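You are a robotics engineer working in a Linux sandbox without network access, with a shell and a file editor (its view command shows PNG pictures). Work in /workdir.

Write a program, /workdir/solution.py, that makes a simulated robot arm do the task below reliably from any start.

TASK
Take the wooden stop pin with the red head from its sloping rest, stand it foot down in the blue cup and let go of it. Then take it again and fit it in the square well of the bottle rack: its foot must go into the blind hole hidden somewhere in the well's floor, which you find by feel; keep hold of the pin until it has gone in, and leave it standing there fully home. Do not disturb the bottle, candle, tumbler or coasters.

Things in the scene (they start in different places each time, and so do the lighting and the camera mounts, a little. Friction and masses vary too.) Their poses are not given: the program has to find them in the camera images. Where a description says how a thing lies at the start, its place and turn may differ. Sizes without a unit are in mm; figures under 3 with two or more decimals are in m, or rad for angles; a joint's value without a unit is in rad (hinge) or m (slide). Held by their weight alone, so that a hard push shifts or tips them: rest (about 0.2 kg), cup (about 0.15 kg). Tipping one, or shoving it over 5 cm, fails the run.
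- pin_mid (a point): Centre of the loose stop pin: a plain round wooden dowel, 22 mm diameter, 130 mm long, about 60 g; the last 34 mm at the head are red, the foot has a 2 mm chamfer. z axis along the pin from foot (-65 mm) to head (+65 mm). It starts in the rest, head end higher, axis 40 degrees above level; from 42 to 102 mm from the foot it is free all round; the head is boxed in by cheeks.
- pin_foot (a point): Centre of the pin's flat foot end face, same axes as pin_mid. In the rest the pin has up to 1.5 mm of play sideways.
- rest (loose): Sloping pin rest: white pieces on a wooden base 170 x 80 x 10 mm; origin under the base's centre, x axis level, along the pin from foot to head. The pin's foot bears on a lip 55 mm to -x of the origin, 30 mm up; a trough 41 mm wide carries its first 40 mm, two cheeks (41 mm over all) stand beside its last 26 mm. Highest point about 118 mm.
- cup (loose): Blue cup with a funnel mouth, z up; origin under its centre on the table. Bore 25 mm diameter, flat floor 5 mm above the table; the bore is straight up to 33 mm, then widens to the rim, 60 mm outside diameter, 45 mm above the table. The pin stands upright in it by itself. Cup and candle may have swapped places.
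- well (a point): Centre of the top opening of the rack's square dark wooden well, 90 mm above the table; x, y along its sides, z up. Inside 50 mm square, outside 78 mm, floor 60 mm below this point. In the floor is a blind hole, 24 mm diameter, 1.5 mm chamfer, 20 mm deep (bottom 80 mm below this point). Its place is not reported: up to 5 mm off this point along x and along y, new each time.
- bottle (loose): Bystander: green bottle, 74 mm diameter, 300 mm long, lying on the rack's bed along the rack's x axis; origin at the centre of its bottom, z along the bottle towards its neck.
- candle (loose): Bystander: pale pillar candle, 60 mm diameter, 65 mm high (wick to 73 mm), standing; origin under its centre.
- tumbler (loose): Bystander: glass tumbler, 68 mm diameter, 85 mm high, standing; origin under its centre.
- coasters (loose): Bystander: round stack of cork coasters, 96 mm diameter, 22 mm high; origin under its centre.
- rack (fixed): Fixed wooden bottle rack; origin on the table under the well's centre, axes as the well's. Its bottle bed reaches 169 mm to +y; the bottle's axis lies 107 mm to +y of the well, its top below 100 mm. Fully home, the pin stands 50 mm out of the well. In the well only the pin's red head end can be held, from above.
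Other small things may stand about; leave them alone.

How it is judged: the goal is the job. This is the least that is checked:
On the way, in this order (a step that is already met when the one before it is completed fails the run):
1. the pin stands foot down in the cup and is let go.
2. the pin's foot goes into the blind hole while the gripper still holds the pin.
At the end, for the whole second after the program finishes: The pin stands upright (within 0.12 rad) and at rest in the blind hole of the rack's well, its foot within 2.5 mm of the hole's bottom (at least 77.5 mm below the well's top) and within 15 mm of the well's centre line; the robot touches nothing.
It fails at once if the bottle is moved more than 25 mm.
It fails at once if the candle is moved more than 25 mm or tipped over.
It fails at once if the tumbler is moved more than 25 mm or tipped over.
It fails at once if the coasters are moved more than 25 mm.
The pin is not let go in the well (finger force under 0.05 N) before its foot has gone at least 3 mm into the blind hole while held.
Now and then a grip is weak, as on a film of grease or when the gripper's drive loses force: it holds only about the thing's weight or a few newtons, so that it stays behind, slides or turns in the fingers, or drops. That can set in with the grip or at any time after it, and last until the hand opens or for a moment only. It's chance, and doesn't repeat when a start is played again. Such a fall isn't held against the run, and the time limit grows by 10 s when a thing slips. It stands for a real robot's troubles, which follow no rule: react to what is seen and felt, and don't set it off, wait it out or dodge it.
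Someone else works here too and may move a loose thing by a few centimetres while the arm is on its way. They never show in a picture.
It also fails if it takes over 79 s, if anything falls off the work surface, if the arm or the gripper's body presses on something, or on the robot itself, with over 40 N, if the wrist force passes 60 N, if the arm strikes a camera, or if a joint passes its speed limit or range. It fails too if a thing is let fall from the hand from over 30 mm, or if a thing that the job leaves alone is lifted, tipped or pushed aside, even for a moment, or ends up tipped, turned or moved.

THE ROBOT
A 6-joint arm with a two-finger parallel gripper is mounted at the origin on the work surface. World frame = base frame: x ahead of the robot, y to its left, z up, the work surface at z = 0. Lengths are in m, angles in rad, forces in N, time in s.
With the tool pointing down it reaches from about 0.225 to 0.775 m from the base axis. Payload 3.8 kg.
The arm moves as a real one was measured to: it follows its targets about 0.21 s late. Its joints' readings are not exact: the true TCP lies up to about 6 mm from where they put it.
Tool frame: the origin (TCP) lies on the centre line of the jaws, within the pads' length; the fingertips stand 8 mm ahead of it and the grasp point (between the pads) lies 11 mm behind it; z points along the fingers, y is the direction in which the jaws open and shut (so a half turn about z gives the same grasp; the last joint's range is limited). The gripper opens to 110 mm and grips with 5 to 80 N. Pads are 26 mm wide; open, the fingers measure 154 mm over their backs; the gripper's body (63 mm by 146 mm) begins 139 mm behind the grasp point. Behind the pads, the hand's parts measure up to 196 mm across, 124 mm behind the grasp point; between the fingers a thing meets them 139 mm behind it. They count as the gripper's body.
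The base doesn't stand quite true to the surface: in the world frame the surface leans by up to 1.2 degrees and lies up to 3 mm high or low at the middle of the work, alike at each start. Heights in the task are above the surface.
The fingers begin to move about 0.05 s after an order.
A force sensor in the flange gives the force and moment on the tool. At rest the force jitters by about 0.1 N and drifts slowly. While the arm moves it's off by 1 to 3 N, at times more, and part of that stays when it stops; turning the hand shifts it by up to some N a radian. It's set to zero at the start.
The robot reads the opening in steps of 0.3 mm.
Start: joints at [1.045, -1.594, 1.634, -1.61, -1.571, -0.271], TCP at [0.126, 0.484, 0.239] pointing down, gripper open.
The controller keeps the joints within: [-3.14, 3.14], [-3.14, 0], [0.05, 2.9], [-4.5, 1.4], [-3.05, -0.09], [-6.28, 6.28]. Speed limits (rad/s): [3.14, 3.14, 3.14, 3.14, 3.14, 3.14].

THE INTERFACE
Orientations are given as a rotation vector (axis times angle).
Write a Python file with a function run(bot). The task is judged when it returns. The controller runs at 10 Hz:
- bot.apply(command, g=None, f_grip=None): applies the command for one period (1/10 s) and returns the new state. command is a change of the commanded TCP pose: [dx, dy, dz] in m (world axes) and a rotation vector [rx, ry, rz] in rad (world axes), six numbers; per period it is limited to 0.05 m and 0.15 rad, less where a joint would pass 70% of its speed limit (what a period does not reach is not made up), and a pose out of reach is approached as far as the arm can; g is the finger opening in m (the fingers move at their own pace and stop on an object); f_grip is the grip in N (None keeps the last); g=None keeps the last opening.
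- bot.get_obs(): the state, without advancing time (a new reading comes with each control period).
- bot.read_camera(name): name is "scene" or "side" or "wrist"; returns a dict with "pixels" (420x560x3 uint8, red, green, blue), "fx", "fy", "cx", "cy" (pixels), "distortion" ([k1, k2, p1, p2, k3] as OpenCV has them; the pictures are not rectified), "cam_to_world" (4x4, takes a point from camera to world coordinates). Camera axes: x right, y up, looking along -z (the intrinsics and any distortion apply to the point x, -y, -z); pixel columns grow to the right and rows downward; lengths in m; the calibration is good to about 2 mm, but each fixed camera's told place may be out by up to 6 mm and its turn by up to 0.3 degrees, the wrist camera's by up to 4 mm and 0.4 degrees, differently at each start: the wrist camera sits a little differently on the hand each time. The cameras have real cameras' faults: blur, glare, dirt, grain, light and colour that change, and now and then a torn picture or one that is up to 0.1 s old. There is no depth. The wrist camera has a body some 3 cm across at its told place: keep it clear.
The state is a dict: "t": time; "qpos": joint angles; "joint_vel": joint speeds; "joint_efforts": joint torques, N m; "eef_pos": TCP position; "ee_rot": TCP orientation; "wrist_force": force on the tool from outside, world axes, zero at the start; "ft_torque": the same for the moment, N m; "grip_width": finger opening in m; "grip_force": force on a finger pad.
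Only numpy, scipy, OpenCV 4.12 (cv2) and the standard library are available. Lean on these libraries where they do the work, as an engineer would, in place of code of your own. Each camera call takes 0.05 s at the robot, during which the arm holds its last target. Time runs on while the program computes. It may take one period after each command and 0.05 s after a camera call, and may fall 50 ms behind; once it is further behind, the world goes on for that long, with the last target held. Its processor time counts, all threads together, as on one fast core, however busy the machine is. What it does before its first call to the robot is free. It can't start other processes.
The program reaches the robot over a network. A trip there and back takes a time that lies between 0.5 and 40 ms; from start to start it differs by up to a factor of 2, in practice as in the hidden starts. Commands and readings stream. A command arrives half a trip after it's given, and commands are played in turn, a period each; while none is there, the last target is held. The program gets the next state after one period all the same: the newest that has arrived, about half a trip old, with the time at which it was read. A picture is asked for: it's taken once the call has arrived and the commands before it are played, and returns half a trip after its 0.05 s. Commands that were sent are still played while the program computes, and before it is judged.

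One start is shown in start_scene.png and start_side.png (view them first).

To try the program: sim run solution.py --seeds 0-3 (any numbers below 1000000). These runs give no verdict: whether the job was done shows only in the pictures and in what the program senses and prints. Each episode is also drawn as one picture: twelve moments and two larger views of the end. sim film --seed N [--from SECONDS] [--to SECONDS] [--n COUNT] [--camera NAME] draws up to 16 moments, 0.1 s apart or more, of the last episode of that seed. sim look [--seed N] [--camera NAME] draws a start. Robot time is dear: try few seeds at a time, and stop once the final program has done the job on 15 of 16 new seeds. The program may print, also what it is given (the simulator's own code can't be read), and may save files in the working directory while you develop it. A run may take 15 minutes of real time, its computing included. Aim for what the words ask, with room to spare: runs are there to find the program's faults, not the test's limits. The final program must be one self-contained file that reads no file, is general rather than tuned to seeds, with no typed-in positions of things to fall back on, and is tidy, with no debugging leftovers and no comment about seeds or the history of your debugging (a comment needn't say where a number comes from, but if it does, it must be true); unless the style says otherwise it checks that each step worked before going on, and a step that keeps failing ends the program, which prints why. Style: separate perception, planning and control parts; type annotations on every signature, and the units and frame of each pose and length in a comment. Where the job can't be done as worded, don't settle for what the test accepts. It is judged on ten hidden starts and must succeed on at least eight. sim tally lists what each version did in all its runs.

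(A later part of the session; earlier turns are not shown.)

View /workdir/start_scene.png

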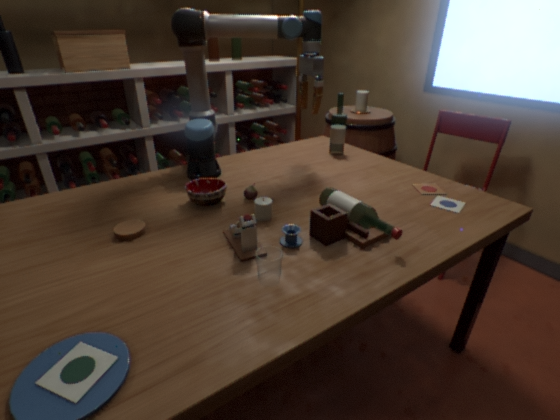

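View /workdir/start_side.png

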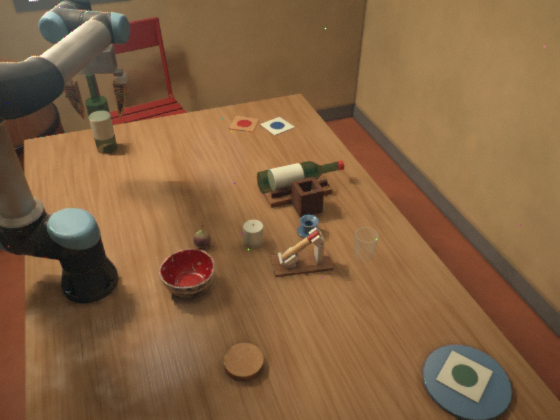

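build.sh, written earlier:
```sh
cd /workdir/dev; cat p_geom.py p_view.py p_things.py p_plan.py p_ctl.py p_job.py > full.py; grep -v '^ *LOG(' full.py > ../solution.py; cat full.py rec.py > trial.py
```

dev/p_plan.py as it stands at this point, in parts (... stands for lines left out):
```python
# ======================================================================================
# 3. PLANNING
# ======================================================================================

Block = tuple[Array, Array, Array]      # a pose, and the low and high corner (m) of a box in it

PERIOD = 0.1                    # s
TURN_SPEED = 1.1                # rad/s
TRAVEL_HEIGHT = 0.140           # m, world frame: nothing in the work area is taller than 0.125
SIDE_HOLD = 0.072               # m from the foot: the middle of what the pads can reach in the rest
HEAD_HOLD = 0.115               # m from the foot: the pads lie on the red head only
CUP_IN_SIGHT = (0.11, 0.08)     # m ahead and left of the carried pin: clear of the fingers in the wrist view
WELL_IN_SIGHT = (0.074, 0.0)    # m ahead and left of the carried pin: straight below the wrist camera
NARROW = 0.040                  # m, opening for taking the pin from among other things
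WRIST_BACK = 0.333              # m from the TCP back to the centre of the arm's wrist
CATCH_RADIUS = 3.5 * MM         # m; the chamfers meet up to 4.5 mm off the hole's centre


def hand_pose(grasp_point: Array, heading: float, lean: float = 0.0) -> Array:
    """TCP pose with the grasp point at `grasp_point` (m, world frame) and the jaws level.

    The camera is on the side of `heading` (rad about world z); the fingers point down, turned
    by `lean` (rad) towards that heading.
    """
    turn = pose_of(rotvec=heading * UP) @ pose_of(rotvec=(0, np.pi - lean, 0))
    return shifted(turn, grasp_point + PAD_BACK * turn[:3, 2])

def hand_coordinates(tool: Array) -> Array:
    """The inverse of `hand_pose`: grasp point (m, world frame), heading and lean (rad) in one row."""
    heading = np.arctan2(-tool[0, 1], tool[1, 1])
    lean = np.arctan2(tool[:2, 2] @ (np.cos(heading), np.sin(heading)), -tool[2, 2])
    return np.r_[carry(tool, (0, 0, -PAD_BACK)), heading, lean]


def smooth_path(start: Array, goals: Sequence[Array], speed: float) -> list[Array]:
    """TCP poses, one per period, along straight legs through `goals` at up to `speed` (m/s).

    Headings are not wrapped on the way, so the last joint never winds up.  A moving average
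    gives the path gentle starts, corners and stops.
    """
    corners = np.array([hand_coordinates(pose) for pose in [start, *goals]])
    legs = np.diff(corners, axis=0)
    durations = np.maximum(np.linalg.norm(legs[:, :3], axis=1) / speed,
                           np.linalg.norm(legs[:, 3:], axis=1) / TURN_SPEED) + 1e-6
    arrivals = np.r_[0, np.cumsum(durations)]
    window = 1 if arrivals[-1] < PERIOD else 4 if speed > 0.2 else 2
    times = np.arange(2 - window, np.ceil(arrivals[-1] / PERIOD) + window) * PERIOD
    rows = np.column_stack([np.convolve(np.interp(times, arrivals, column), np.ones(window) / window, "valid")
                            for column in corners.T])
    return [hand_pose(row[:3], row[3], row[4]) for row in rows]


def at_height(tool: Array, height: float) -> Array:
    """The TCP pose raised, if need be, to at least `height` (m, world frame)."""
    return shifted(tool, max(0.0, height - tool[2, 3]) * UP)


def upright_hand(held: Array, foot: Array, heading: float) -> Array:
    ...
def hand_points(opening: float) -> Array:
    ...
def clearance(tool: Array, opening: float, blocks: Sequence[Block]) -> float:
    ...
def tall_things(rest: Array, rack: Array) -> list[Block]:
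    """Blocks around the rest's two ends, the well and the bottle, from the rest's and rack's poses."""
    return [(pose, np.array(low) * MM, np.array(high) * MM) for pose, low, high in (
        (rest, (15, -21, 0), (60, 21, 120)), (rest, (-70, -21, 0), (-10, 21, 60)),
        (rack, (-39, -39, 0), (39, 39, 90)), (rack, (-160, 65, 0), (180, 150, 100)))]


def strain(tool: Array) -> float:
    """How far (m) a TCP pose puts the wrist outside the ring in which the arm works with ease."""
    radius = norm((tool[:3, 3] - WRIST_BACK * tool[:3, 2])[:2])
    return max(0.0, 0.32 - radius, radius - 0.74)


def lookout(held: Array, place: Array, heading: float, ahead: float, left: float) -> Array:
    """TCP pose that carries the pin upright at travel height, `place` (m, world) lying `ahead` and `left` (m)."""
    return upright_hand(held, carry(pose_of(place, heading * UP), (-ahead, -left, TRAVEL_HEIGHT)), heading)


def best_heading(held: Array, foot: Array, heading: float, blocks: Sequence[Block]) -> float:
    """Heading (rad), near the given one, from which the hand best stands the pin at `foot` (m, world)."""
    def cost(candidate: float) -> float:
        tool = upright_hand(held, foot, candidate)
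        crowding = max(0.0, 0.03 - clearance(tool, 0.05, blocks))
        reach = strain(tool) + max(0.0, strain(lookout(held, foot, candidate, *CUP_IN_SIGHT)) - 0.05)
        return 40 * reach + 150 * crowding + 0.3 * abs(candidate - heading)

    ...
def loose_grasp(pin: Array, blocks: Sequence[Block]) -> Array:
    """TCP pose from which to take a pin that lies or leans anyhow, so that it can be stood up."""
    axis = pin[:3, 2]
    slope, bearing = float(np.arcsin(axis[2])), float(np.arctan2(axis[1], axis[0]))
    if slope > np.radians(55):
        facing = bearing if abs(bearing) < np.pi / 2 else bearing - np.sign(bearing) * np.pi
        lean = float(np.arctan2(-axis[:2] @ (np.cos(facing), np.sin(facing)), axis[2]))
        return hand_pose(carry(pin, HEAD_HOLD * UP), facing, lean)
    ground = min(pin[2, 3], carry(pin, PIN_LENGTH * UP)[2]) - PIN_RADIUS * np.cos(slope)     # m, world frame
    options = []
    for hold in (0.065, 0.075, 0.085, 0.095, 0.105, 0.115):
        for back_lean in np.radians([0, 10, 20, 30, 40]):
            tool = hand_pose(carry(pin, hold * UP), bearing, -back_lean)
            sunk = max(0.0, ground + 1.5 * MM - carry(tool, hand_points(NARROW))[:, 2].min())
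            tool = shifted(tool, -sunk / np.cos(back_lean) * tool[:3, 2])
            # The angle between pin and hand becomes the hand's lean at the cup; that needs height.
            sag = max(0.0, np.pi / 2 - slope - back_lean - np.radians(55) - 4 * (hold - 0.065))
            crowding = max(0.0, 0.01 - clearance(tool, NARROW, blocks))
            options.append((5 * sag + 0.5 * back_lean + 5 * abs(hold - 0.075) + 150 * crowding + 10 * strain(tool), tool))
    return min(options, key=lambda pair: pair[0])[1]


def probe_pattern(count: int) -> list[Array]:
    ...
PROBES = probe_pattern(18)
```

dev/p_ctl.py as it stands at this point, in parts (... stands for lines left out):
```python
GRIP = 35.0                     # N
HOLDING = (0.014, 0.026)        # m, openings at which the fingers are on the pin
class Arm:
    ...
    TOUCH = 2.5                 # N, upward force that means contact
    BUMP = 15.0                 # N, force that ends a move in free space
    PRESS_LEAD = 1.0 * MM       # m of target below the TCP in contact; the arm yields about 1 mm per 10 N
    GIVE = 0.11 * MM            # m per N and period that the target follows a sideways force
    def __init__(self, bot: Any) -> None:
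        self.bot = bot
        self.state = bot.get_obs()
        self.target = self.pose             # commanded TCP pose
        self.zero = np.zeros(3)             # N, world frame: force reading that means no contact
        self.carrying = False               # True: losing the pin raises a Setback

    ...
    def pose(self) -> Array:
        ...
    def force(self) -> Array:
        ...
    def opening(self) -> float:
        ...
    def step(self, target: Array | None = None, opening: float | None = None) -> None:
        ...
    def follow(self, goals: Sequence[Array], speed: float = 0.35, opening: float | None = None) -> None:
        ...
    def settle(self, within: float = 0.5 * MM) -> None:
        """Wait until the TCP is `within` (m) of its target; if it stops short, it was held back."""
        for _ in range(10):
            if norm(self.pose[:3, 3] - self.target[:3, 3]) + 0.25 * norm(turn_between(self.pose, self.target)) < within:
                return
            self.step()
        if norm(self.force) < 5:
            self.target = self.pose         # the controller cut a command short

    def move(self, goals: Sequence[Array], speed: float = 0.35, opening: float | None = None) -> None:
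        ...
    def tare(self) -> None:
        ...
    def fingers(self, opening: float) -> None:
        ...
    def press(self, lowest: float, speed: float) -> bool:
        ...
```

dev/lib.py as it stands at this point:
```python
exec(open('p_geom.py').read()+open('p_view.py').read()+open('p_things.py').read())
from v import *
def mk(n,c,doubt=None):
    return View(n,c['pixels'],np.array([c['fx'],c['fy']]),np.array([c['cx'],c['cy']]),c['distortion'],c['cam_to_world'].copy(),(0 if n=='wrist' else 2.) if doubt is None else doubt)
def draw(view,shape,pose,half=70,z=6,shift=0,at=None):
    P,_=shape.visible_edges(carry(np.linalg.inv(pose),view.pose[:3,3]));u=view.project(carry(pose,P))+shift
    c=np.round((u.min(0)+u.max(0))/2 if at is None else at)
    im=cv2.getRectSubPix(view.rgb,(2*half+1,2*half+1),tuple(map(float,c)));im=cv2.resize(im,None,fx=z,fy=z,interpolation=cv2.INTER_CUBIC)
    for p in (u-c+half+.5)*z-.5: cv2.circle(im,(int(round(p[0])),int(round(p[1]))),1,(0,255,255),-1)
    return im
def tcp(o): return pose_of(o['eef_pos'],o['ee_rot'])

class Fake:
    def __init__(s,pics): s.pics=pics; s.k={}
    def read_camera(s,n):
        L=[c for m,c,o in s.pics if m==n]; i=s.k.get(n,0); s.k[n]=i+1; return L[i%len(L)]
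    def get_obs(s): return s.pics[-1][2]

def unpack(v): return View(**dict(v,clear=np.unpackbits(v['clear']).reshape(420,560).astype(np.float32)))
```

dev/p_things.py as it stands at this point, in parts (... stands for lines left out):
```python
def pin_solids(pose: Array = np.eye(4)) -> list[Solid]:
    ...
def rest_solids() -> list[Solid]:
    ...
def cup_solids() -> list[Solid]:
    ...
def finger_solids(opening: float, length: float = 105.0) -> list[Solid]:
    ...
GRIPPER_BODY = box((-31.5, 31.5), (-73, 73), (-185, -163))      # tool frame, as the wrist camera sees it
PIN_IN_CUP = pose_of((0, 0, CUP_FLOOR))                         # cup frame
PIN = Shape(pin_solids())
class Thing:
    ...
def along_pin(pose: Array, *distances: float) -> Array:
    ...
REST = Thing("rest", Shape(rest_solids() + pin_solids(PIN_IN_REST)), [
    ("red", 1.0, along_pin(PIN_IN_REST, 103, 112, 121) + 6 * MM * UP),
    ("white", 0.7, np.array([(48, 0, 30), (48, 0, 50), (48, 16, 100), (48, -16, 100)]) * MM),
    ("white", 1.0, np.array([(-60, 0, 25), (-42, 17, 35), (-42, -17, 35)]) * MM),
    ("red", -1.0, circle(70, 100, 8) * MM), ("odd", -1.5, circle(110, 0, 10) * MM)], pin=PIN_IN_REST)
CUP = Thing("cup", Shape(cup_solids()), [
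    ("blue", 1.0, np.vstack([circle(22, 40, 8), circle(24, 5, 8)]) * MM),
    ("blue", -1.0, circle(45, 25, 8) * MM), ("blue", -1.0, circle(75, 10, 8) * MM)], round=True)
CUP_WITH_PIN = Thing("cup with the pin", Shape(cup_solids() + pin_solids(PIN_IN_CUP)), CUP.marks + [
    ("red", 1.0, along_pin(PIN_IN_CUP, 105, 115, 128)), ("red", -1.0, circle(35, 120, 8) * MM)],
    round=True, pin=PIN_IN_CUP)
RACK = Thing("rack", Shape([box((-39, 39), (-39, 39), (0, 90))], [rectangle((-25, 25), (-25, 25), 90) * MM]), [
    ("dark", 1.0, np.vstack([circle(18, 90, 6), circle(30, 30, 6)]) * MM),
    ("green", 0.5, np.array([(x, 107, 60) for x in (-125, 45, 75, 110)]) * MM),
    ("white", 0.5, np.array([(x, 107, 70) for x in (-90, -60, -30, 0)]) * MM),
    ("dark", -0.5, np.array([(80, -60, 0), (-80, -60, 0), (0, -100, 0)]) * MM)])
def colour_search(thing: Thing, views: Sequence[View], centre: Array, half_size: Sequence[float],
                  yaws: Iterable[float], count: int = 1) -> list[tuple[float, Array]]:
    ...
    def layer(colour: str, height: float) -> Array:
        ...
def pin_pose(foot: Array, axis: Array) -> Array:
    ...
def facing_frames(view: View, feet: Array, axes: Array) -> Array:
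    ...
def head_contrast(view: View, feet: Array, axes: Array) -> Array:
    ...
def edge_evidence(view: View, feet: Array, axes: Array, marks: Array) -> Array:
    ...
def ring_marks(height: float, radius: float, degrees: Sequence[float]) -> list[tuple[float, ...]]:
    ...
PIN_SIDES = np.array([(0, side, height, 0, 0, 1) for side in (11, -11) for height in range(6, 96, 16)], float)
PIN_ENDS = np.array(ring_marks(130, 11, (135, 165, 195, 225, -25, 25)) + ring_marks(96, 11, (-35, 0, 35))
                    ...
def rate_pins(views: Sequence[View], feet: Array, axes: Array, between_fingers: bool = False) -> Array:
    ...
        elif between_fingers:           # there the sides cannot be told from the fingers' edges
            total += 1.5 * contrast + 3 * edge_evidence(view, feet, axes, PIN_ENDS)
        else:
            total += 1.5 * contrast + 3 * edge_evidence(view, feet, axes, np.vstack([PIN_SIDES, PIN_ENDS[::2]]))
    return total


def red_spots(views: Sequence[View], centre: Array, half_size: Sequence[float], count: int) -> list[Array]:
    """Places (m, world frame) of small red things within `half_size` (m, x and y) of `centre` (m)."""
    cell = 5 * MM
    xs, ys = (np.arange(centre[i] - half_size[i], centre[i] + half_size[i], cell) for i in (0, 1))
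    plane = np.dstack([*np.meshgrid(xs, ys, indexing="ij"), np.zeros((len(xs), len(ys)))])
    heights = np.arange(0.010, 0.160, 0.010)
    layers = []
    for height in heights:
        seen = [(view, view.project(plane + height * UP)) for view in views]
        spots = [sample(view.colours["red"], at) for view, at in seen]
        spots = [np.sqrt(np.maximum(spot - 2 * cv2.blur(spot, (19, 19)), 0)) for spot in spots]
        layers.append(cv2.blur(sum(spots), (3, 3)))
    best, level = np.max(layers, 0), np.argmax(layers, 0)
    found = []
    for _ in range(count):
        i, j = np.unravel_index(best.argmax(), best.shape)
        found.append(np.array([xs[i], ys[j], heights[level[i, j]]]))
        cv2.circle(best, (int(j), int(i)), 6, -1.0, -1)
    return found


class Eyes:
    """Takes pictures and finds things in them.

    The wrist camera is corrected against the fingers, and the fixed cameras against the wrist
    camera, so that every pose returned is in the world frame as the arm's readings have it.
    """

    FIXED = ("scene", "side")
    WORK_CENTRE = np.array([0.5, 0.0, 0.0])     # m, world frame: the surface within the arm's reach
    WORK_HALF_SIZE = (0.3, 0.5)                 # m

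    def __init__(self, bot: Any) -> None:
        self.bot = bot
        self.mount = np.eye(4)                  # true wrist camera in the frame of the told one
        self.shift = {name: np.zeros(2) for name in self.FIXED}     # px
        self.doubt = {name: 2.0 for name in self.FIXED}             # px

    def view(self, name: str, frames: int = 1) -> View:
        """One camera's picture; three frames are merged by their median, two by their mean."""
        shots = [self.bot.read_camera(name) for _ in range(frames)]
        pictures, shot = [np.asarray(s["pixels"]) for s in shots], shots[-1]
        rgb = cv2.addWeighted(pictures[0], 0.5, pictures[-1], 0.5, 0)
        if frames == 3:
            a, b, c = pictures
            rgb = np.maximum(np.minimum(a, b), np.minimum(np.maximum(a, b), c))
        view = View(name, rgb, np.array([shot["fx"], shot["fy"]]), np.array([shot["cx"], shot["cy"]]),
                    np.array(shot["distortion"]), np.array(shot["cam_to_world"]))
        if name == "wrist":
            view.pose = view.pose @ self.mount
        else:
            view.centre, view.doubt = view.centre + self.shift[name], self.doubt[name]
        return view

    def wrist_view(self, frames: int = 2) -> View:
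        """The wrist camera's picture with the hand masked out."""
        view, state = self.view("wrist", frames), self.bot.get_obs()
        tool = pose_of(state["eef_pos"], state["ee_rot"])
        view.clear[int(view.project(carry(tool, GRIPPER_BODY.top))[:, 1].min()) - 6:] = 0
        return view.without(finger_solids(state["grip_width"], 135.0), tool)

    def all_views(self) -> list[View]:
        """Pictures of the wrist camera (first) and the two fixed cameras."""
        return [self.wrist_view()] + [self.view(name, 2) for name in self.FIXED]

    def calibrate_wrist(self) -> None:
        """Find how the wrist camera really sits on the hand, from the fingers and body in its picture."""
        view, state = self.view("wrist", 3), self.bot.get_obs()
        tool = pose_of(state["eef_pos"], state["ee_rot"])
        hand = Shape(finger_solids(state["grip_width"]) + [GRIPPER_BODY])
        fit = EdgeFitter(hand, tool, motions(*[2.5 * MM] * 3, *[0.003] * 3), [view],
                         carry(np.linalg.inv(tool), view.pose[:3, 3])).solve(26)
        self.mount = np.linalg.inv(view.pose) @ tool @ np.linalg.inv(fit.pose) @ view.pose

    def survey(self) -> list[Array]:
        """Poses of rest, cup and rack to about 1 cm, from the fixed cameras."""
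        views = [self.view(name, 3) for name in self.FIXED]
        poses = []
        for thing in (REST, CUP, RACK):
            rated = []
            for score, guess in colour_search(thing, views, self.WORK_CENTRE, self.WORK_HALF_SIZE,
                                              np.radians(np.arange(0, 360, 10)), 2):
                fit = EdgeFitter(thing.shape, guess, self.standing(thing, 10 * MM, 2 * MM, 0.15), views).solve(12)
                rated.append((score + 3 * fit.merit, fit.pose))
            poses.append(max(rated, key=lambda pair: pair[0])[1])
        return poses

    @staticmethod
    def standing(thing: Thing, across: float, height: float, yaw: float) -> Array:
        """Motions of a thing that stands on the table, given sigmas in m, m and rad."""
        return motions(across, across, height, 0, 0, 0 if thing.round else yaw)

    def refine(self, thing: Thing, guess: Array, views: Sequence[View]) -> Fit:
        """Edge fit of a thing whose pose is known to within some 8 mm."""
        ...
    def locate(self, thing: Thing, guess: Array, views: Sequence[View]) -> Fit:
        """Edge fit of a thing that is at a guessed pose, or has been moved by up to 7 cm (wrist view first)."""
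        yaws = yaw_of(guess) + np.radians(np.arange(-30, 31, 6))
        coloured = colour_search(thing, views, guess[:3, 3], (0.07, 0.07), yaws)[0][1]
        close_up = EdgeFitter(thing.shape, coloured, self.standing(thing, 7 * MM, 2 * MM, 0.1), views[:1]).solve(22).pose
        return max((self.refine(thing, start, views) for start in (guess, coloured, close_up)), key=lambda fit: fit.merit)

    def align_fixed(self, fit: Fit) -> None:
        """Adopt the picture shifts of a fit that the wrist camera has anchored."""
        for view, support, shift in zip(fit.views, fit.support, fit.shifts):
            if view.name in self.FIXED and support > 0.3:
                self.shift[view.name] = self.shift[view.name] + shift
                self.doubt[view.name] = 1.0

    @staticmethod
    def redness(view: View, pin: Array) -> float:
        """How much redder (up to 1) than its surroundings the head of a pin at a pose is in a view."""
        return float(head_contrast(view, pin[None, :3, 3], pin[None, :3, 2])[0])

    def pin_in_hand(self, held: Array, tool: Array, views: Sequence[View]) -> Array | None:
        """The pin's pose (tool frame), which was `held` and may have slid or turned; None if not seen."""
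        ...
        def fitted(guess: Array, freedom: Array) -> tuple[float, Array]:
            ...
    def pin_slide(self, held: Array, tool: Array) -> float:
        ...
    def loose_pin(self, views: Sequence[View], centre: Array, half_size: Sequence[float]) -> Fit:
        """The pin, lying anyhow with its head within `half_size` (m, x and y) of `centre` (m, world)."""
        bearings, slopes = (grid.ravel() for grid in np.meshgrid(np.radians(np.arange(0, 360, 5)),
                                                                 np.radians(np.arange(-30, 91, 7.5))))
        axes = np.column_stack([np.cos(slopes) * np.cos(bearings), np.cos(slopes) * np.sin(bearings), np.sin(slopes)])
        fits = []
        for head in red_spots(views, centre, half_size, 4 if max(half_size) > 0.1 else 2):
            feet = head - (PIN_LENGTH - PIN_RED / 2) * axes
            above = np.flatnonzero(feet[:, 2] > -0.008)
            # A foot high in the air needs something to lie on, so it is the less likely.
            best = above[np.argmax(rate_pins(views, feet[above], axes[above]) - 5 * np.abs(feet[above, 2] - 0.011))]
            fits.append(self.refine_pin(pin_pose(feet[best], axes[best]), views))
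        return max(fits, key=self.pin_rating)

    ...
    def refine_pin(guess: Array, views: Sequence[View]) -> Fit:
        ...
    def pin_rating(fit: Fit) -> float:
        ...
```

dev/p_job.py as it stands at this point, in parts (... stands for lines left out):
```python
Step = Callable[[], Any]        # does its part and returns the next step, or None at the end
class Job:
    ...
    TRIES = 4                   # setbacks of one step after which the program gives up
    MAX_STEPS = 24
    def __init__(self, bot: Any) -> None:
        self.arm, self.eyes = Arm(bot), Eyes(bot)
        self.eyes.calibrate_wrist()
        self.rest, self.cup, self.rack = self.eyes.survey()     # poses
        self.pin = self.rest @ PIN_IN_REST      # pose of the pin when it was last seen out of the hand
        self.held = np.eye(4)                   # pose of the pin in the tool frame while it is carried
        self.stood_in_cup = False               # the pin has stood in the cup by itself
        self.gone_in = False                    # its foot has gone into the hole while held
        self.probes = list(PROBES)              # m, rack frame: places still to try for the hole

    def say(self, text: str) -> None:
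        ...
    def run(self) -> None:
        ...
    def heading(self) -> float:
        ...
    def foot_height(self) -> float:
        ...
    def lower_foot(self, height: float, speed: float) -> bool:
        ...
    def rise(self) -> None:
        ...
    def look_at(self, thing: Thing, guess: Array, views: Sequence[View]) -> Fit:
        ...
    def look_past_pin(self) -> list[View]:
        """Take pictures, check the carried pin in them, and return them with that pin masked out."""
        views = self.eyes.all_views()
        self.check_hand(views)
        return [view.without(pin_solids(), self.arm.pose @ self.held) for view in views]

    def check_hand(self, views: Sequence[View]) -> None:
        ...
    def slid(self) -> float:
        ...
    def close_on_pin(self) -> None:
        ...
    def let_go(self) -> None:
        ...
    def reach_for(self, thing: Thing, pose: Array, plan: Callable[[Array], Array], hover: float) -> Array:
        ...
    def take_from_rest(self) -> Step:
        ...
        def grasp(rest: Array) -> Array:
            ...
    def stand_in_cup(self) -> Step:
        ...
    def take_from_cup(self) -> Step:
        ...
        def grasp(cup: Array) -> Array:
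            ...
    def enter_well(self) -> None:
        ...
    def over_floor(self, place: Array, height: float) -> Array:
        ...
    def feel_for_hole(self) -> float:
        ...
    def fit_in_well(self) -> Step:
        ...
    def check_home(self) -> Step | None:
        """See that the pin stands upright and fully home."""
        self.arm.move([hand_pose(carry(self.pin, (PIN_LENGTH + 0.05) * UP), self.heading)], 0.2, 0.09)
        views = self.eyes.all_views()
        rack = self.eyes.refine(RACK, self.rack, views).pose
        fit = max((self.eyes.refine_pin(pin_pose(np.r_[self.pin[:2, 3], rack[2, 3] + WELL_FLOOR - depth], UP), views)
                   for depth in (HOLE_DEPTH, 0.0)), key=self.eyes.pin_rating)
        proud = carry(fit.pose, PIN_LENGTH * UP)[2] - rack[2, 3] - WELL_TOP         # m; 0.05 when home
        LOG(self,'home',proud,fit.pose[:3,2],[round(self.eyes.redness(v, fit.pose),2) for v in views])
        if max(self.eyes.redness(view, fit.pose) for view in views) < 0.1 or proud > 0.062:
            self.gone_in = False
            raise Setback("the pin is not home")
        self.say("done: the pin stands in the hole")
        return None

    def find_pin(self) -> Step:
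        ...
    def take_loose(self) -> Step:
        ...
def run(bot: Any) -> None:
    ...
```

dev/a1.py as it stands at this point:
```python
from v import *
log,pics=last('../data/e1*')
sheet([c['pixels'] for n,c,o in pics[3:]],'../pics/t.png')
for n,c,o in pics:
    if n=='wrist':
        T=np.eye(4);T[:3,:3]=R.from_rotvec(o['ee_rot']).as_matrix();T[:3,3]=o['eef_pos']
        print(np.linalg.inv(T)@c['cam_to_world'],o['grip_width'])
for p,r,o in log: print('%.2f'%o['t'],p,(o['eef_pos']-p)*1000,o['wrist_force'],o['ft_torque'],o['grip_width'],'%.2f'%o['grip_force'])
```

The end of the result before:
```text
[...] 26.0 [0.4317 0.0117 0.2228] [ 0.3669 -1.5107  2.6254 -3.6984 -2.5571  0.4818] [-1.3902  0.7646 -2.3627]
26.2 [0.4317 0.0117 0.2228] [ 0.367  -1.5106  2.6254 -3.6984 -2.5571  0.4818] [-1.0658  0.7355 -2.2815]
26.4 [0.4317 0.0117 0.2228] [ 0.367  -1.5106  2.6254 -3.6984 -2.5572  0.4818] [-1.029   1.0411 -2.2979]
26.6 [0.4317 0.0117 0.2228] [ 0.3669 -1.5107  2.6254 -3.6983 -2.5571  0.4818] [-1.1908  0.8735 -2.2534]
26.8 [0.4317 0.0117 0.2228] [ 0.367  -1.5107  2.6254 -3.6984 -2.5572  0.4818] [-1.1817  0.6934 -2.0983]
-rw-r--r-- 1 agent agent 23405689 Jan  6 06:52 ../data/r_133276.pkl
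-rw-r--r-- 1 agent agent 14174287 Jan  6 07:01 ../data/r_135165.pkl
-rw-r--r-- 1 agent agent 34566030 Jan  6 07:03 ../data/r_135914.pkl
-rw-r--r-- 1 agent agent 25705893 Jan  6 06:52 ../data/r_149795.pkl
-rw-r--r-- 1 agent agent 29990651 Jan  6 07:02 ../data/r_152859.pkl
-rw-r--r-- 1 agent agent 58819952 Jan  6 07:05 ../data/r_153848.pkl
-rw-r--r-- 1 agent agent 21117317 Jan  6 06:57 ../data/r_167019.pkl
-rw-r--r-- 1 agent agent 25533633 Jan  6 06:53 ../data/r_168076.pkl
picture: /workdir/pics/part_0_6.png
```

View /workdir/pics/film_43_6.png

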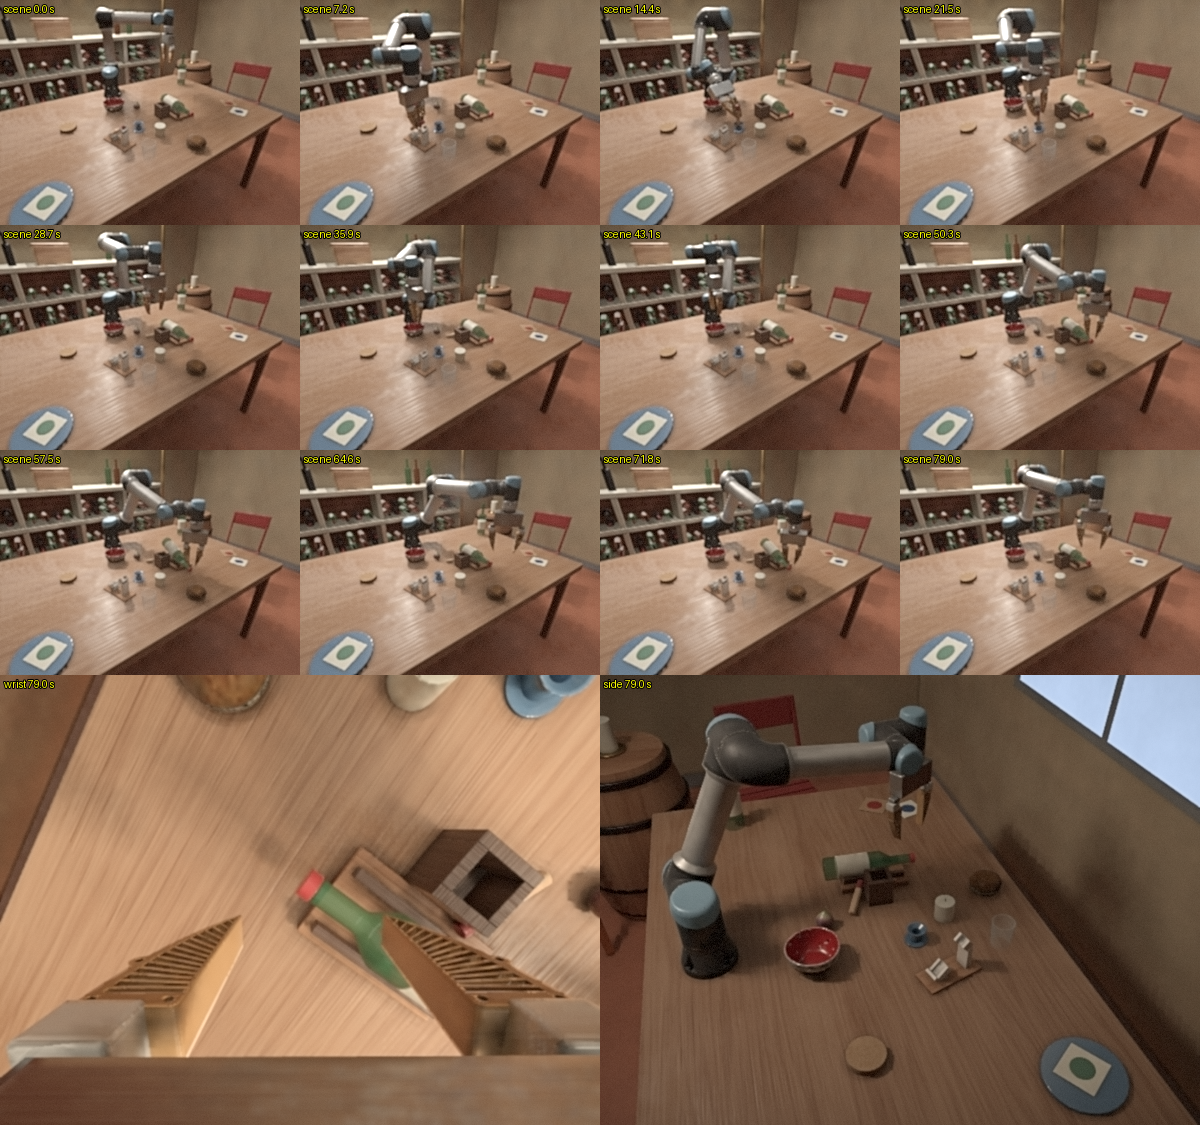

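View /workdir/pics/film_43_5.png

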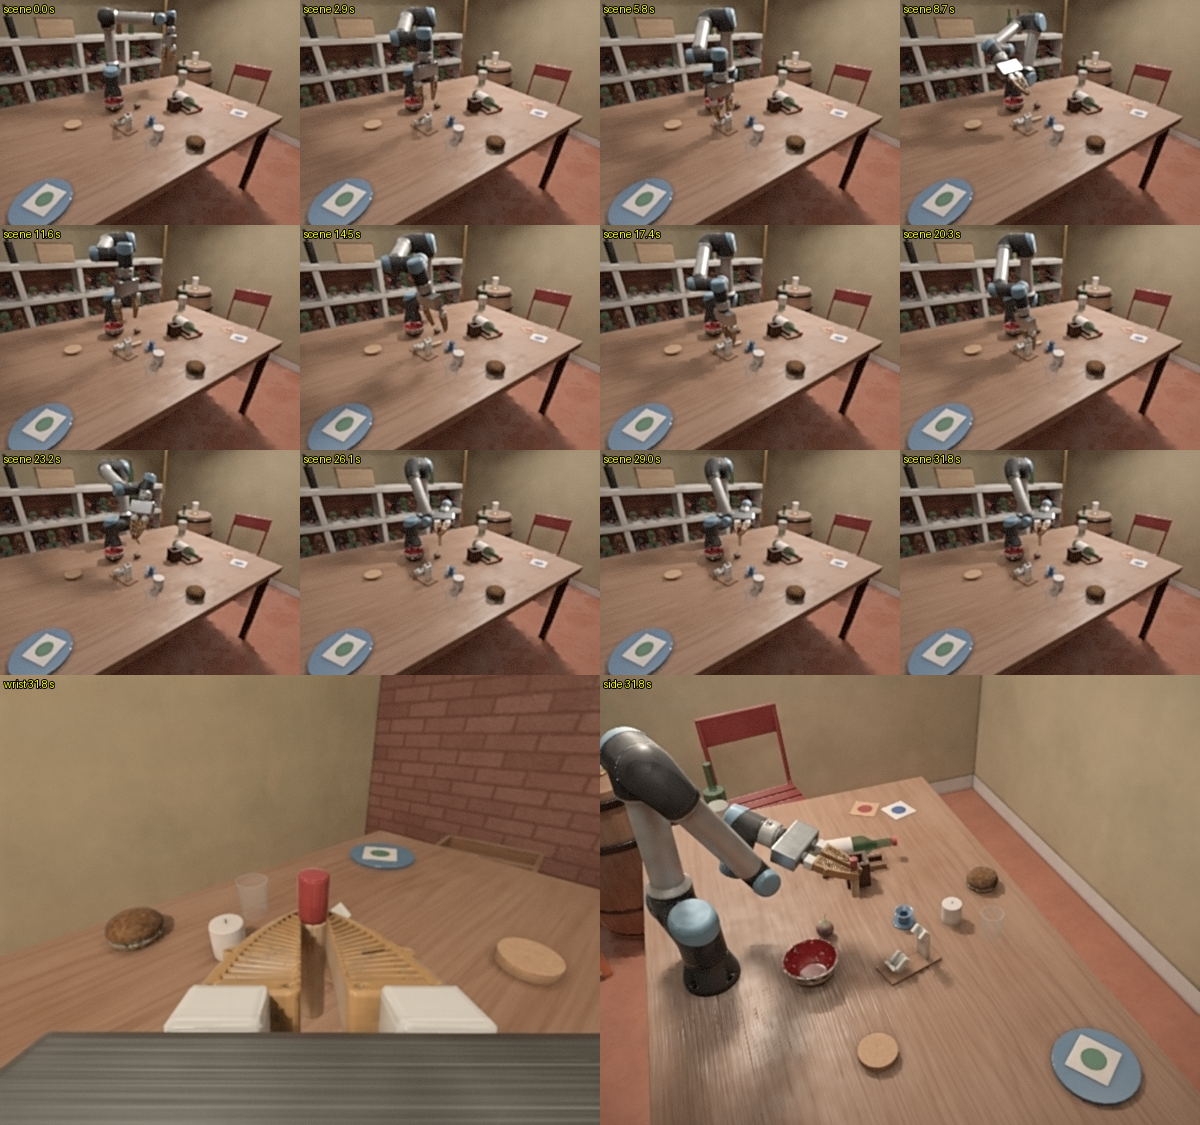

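```bash
cd /workdir/dev; export OPENBLAS_NUM_THREADS=1; python3 - <<'EOF'
s=open('p_plan.py').read()
a=s.index('def smooth_path');b=s.index('def at_height')
s=s[:a]+'''def arm_posture(tool: Array) -> tuple[Array, Array]:
    """Joint angles (rad, elbow up) for a TCP pose, and the place (m, world) of the forearm's end."""
    fingers = tool[:3, 2]
    wrist = tool[:3, 3] - WRIST_BACK * fingers
    base = np.arctan2(wrist[1], wrist[0]) - np.arcsin(min(1.0, WRIST_ASIDE / norm(wrist[:2])))
    outward, across = np.array([np.cos(base), np.sin(base), 0]), np.array([-np.sin(base), np.cos(base), 0])
    pitch = np.arctan2(fingers @ outward, -fingers[2])
    link = np.cos(pitch) * outward + np.sin(pitch) * UP
    forearm_end = wrist - WRIST_LINK * link - WRIST_ASIDE * across
    out, up = forearm_end @ outward, forearm_end[2] - SHOULDER_HEIGHT
    elbow = np.arccos(np.clip((out ** 2 + up ** 2 - UPPER_ARM ** 2 - FOREARM ** 2) / (2 * UPPER_ARM * FOREARM), -1, 1))
    shoulder = -np.arctan2(up, out) - np.arctan2(FOREARM * np.sin(elbow), UPPER_ARM + FOREARM * np.cos(elbow))
    return np.array([base, shoulder, elbow, -np.pi / 2 - pitch - shoulder - elbow, -angle_between(fingers, across),
                     np.arctan2(link @ tool[:3, 1], -link @ tool[:3, 0])]), forearm_end


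def smooth_path(start: Array, goals: Sequence[Array], speed: float) -> list[Array]:
    """TCP poses, one per period, along straight legs through `goals` at up to `speed` (m/s).

    Headings are not wrapped on the way, so the last joint never winds up.  A moving average
    gives the path gentle starts, corners and stops.
    """
    ends = [hand_coordinates(pose) for pose in [start, *goals]]
    knots = np.vstack([np.linspace(a, b, 2 + int(norm((b - a) * (20, 20, 20, 5, 5)))) for a, b in zip(ends, ends[1:])])
    joints = np.unwrap([arm_posture(hand_pose(knot[:3], knot[3], knot[4]))[0] for knot in knots], axis=0)
    steps = np.diff(knots, axis=0)
    durations = 1e-6 + np.max([np.linalg.norm(steps[:, :3], axis=1) / speed,
                               np.linalg.norm(steps[:, 3:], axis=1) / TURN_SPEED,
                               np.abs(np.diff(joints, axis=0)).max(1) / JOINT_SPEED], axis=0)
    arrivals = np.r_[0, np.cumsum(durations)]
    window = 1 if arrivals[-1] < PERIOD else 4 if speed > 0.2 else 2
    times = np.arange(2 - window, np.ceil(arrivals[-1] / PERIOD) + window) * PERIOD
    rows = np.column_stack([np.convolve(np.interp(times, arrivals, column), np.ones(window) / window, "valid")
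                            for column in knots.T])
    return [hand_pose(row[:3], row[3], row[4]) for row in rows]


'''+s[b:]
s=s.replace("WRIST_BACK = 0.333              # m from the TCP back to the centre of the arm's wrist\n","")
s=s.replace("CATCH_RADIUS = 3.5 * MM         # m; the chamfers meet up to 4.5 mm off the hole's centre\n","""CATCH_RADIUS = 3.5 * MM         # m; the chamfers meet up to 4.5 mm off the hole's centre

SHOULDER_HEIGHT, UPPER_ARM, FOREARM = 0.163, 0.425, 0.392       # m, the arm's links
WRIST_ASIDE, WRIST_LINK = 0.134, 0.100                          # m, offsets of the wrist's centre
WRIST_BACK = 0.333                                              # m from the TCP back to the wrist's centre
""").replace("TURN_SPEED = 1.1                # rad/s\n","TURN_SPEED = 1.1                # rad/s, of the hand\nJOINT_SPEED = 1.5               # rad/s\n")
a=s.index('def strain');b=s.index('def lookout')
s=s[:a]+'''def strain(tool: Array) -> float:
    """0 if the arm holds a TCP pose with ease; about 1 if it is folded, stretched or low over the table."""
    joints, forearm_end = arm_posture(tool)
    wrist = tool[:3, 3] - WRIST_BACK * tool[:3, 2]
    excesses = ((joints[2] - 2.45) / 0.25, (0.7 - joints[2]) / 0.4, (abs(joints[4] + np.pi / 2) - 1.15) / 0.25,
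                (0.28 - norm(wrist[:2])) / 0.06, (0.19 - forearm_end[2]) / 0.04)
    return float(np.maximum(excesses, 0).sum())


'''+s[b:]
s=s.replace('''        reach = strain(tool) + max(0.0, strain(lookout(held, foot, candidate, *CUP_IN_SIGHT)) - 0.05)
        return 40 * reach + 150''','''        reach = strain(tool) + 0.5 * strain(lookout(held, foot, candidate, *CUP_IN_SIGHT))
        return 3 * reach + 150''')
s=s.replace('''            sag = max(0.0, np.pi / 2 - slope - back_lean - np.radians(55) - 4 * (hold - 0.065))
''','''            sag = max(0.0, np.pi / 2 - slope - back_lean - np.radians(55))
''').replace('''options.append((5 * sag + 0.5 * back_lean + 5 * abs(hold - 0.075) + 150 * crowding + 10 * strain(tool), tool))''',
'''cost = 3 * sag + 0.5 * back_lean + 15 * abs(hold - 0.072 - 0.11 * sag) + 150 * crowding + 2 * strain(tool)
            options.append((cost, tool))''').replace("becomes the hand's lean at the cup; that needs height.","becomes the hand's lean at the cup, which needs a high hold.")
open('p_plan.py','w').write(s)

s=open('p_ctl.py').read()
s=s.replace('''        if norm(self.force) < 5:
            self.target = self.pose         # the controller cut a command short
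''','''        self.target = self.pose
''').replace("if it stops short, it was held back.","if it stops short, give that target up.")
open('p_ctl.py','w').write(s)

s=open('p_things.py').read()
a=s.index('def red_spots');b=s.index('class Eyes')
s=s[:a]+'''def redness_at(views: Sequence[View], points: Array) -> list[Array]:
    """Each view's redness (0..1, 0 where masked) at a 2-D array of points (m, world frame)."""
    return [sample(view.colours["red"] * view.clear, view.project(points)) for view in views]


def red_spots(views: Sequence[View], before: Sequence[View], centre: Array, half_size: Sequence[float],
              count: int) -> list[Array]:
    """Places (m, world frame) of small red things that the views `before` did not show.

    The search covers `half_size` (m, world x and y) about `centre` (m, world frame).
    """
    xs, ys = (np.arange(centre[i] - half_size[i], centre[i] + half_size[i], 6 * MM) for i in (0, 1))
    plane = np.dstack([*np.meshgrid(xs, ys, indexing="ij"), np.zeros((len(xs), len(ys)))])
    heights = np.arange(0.010, 0.160, 0.012)
    layers = []
    for height in heights:
        spots = sum(np.sqrt(np.maximum(red - 2 * cv2.blur(red, (15, 15)), 0))
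                    for red in redness_at(views, plane + height * UP))
        old = cv2.dilate(sum(redness_at(before, plane + height * UP)), np.ones((3, 3)))
        layers.append(cv2.blur(spots - 1.5 * old, (3, 3)))
    best, level = np.max(layers, 0), np.argmax(layers, 0)
    found = []
    for _ in range(count):
        i, j = np.unravel_index(best.argmax(), best.shape)
        found.append(np.array([xs[i], ys[j], heights[level[i, j]]]))
        cv2.circle(best, (int(j), int(i)), 4, -9.0, -1)
    return found


'''+s[b:]
s=s.replace("red_spots(views, centre, half_size, 4 if","red_spots(views, self.first_views, centre, half_size, 4 if")
s=s.replace('''            poses.append(max(rated, key=lambda pair: pair[0])[1])
''','''            poses.append(max(rated, key=lambda pair: pair[0])[1])
        self.first_views = [view.without([cone((20, 20), (85, 140))], poses[0] @ PIN_IN_REST) for view in views]
''').replace('''        self.doubt = {name: 2.0 for name in self.FIXED}             # px
''','''        self.doubt = {name: 2.0 for name in self.FIXED}             # px
        self.first_views: list[View] = []       # the scene at the start, with the pin's head masked out
''')
a=s.index('    @staticmethod\n    def pin_rating')
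s=s[:a]+'''    def pin_rating(self, fit: Fit) -> float:
        """`rate_pins` of a fitted pin, less a penalty if its head is something that was red at the start."""
        old = np.mean(redness_at(self.first_views, along_pin(fit.pose, 104, 113, 122)[None]))
        return float(rate_pins(fit.views, fit.pose[None, :3, 3], fit.pose[None, :3, 2])[0] - 4 * old)

    @staticmethod
    def head_over_well(rack: Fit) -> tuple[Array, float]:
        """Top (m, rack frame) of a pin standing in the well, and its head's best contrast in any view."""
        span = np.arange(-16, 16.1, 2) * MM
        tops = np.stack(np.meshgrid(span, span, WELL_TOP + np.arange(40, 81, 2) * MM), -1).reshape(-1, 3)
        feet, axes = carry(rack.pose, tops) - PIN_LENGTH * UP, np.tile(UP, (len(tops), 1))
        views = [replace(view, centre=view.centre + shift) for view, shift in zip(rack.views, rack.shifts)]
        contrasts = np.array([head_contrast(view, feet, axes) for view in views])
        best = np.argmax(contrasts.sum(0) + sum(edge_evidence(view, feet, axes, PIN_ENDS[:9]) for view in views))
        return tops[best], float(contrasts[:, best].max())

'''
s=s.replace('''        close_up = EdgeFitter(thing.shape, coloured, self.standing(thing, 7 * MM, 2 * MM, 0.1), views[:1]).solve(22).pose
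        return max((self.refine(thing, start, views) for start in (guess, coloured, close_up)), key=lambda fit: fit.merit)
''','''        close_up = EdgeFitter(thing.shape, coloured, self.standing(thing, 7 * MM, 2 * MM, 0.1), views[:1]).solve(22).pose
        stayed, *moved = (self.refine(thing, start, views) for start in (guess, coloured, close_up))
        return max([stayed] + [fit for fit in moved if fit.merit > 1.04 * stayed.merit], key=lambda fit: fit.merit)
''')
open('p_things.py','w').write(s)

s=open('p_job.py').read()
a=s.index('        views = self.eyes.all_views()\n        rack = self.eyes.refine(RACK');b=s.index('            self.gone_in = False\n            raise')
s=s[:a]+'''        top, contrast = self.eyes.head_over_well(self.eyes.refine(RACK, self.rack, self.eyes.all_views()))
        LOG(self,'home',top*1000,contrast)
        if contrast < 0.15 or top[2] > WELL_FLOOR + PIN_LENGTH - 0.4 * HOLE_DEPTH:
'''+s[b:]
open('p_job.py','w').write(s)
EOF
sh build.sh; cat > a14.py <<'EOF'
from lib import *
import full,time
def first(e,r):
    f=[f for f in r['fits'] if f['name']=='REST' and len(f['views'])==2];f=max(f,key=lambda f:sum(f['fit']['support']))
    e.first_views=[unpack(v).without([cone((20,20),(85,140))],f['fit']['pose']@PIN_IN_REST) for v in f['views']]
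err=0
for fn in sorted(glob.glob('../data/keep/r_*'))+['../data/r_152859.pkl']:
    r=pickle.load(open(fn,'rb'));e=Eyes(None)
    for c,g,fg,o in r['log'][::10]: err=max(err,abs(full.arm_posture(tcp(o))[0]-o['qpos']).max())
    f=[f for f in r['fits'] if f['name']=='RACK'][-1]
    t=time.time();print(fn,e.head_over_well(Fit(f['fit']['pose'],[unpack(v) for v in f['views']],f['fit']['support'],f['fit']['shifts'])),time.time()-t)
print('ik',err)
ims=[]
for key in (153848,135165,135914,152859):
    r=pickle.load(open('../data/r_%d.pkl'%key,'rb'));e=Eyes(None);first(e,r);seen=set()
    for f in r['fits']:
        if f['name']=='PIN' and len(f['views'])==3 and f['obs']['grip_width']>.1 and id(f['views'][0]) not in seen:
            seen.add(id(f['views'][0]));V=[unpack(v) for v in f['views']];t=time.time()
            p=e.loose_pin(V,Eyes.WORK_CENTRE,Eyes.WORK_HALF_SIZE);print(key,'%.1f'%f['t'],carry(p.pose,.113*UP),p.pose[:3,2],'%.2f'%e.pin_rating(p),'%.2f'%(time.time()-t))
            ims.append(np.hstack([cv2.resize(draw(v,PIN,p.pose,60 if v.name=='wrist' else 35,4),(200,200),interpolation=cv2.INTER_AREA) for v in V]))
sheet(ims,'../pics/t.png',3)
EOF
python3 a14.py
```

View /workdir/pics/t.png

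```text
../data/keep/r_133276.pkl (array([-0.004,  0.   ,  0.14 ]), 0.9443374872207642) 0.1407780647277832
../data/keep/r_135165.pkl (array([-0.004, -0.002,  0.14 ]), 0.9153119325637817) 0.13106656074523926
../data/keep/r_135914.pkl (array([-0.004,  0.004,  0.14 ]), 0.9919368028640747) 0.11569666862487793
../data/keep/r_149795.pkl (array([0.   , 0.002, 0.14 ]), 0.9353611469268799) 0.11682629585266113
../data/keep/r_152859.pkl (array([-0.002, -0.002,  0.14 ]), 0.9587359428405762) 0.11245894432067871
../data/keep/r_153848.pkl (array([0.002, 0.002, 0.142]), 0.9576444625854492) 0.1282193660736084
../data/keep/r_167019.pkl (array([0.002, 0.   , 0.138]), 0.9160284996032715) 0.11205768585205078
../data/keep/r_168076.pkl (array([0.  , 0.  , 0.14]), 0.9378854632377625) 0.11442708969116211
../data/r_152859.pkl (array([-0.002, -0.002,  0.14 ]), 0.9885467886924744) 0.11706137657165527
ik 0.002368261937156557
153848 26.6 [ 0.3305 -0.0433  0.1132] [0.5016 0.1694 0.8483] 2.85 0.31
153848 27.0 [ 0.3412 -0.0386  0.1165] [0.4359 0.1695 0.8839] 3.13 0.30
153848 27.5 [ 0.3614 -0.0186  0.1553] [0.4341 0.4949 0.7527] 3.50 0.27
153848 27.9 [ 0.3362 -0.0407  0.12  ] [0.4516 0.1059 0.8859] 3.19 0.28
153848 28.4 [ 0.3604 -0.0195  0.1543] [0.4308 0.4882 0.759 ] 3.77 0.26
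153848 28.9 [ 0.3609 -0.019   0.1552] [0.4316 0.4964 0.7532] 3.44 0.27
153848 42.4 [0.4518 0.1107 0.0799] [-0.9944  0.0695 -0.0795] 2.92 0.25
153848 42.8 [0.4516 0.1141 0.081 ] [-0.9911  0.1083 -0.0776] 2.54 0.25
153848 43.3 [0.4593 0.1441 0.0548] [0.4807 0.7265 0.491 ] 2.76 0.25
153848 43.7 [0.4493 0.1113 0.0829] [-0.9923  0.0829 -0.0924] 2.47 0.25
153848 63.4 [0.6555 0.207  0.0805] [ 0.0993 -0.7746  0.6246] 3.03 0.23
153848 63.8 [0.6649 0.2284 0.0643] [ 0.4069 -0.7098  0.5749] 3.45 0.25
153848 75.3 [0.6636 0.2299 0.0639] [ 0.4594 -0.6696  0.5836] 4.20 0.24
153848 75.7 [0.6633 0.2295 0.0651] [ 0.4301 -0.6808  0.5929] 4.19 0.24
135165 11.1 [ 0.4886 -0.1178  0.0163] [ 0.2017 -0.9485  0.2444] 5.10 0.27
135165 11.6 [ 0.4895 -0.1162  0.0211] [ 0.1726 -0.9802  0.0972] 4.69 0.26
135914 31.0 [0.6238 0.2527 0.1307] [-0.1631  0.2058  0.9649] 5.75 0.29
135914 31.4 [0.623  0.2536 0.128 ] [-0.2708  0.3196  0.908 ] 5.69 0.27
152859 10.1 [ 0.5947 -0.3089  0.1119] [ 0.8011 -0.0657  0.5949] 4.39 0.27
152859 10.6 [ 0.588  -0.3086  0.1057] [ 0.7633 -0.0489  0.6442] 4.99 0.25
```

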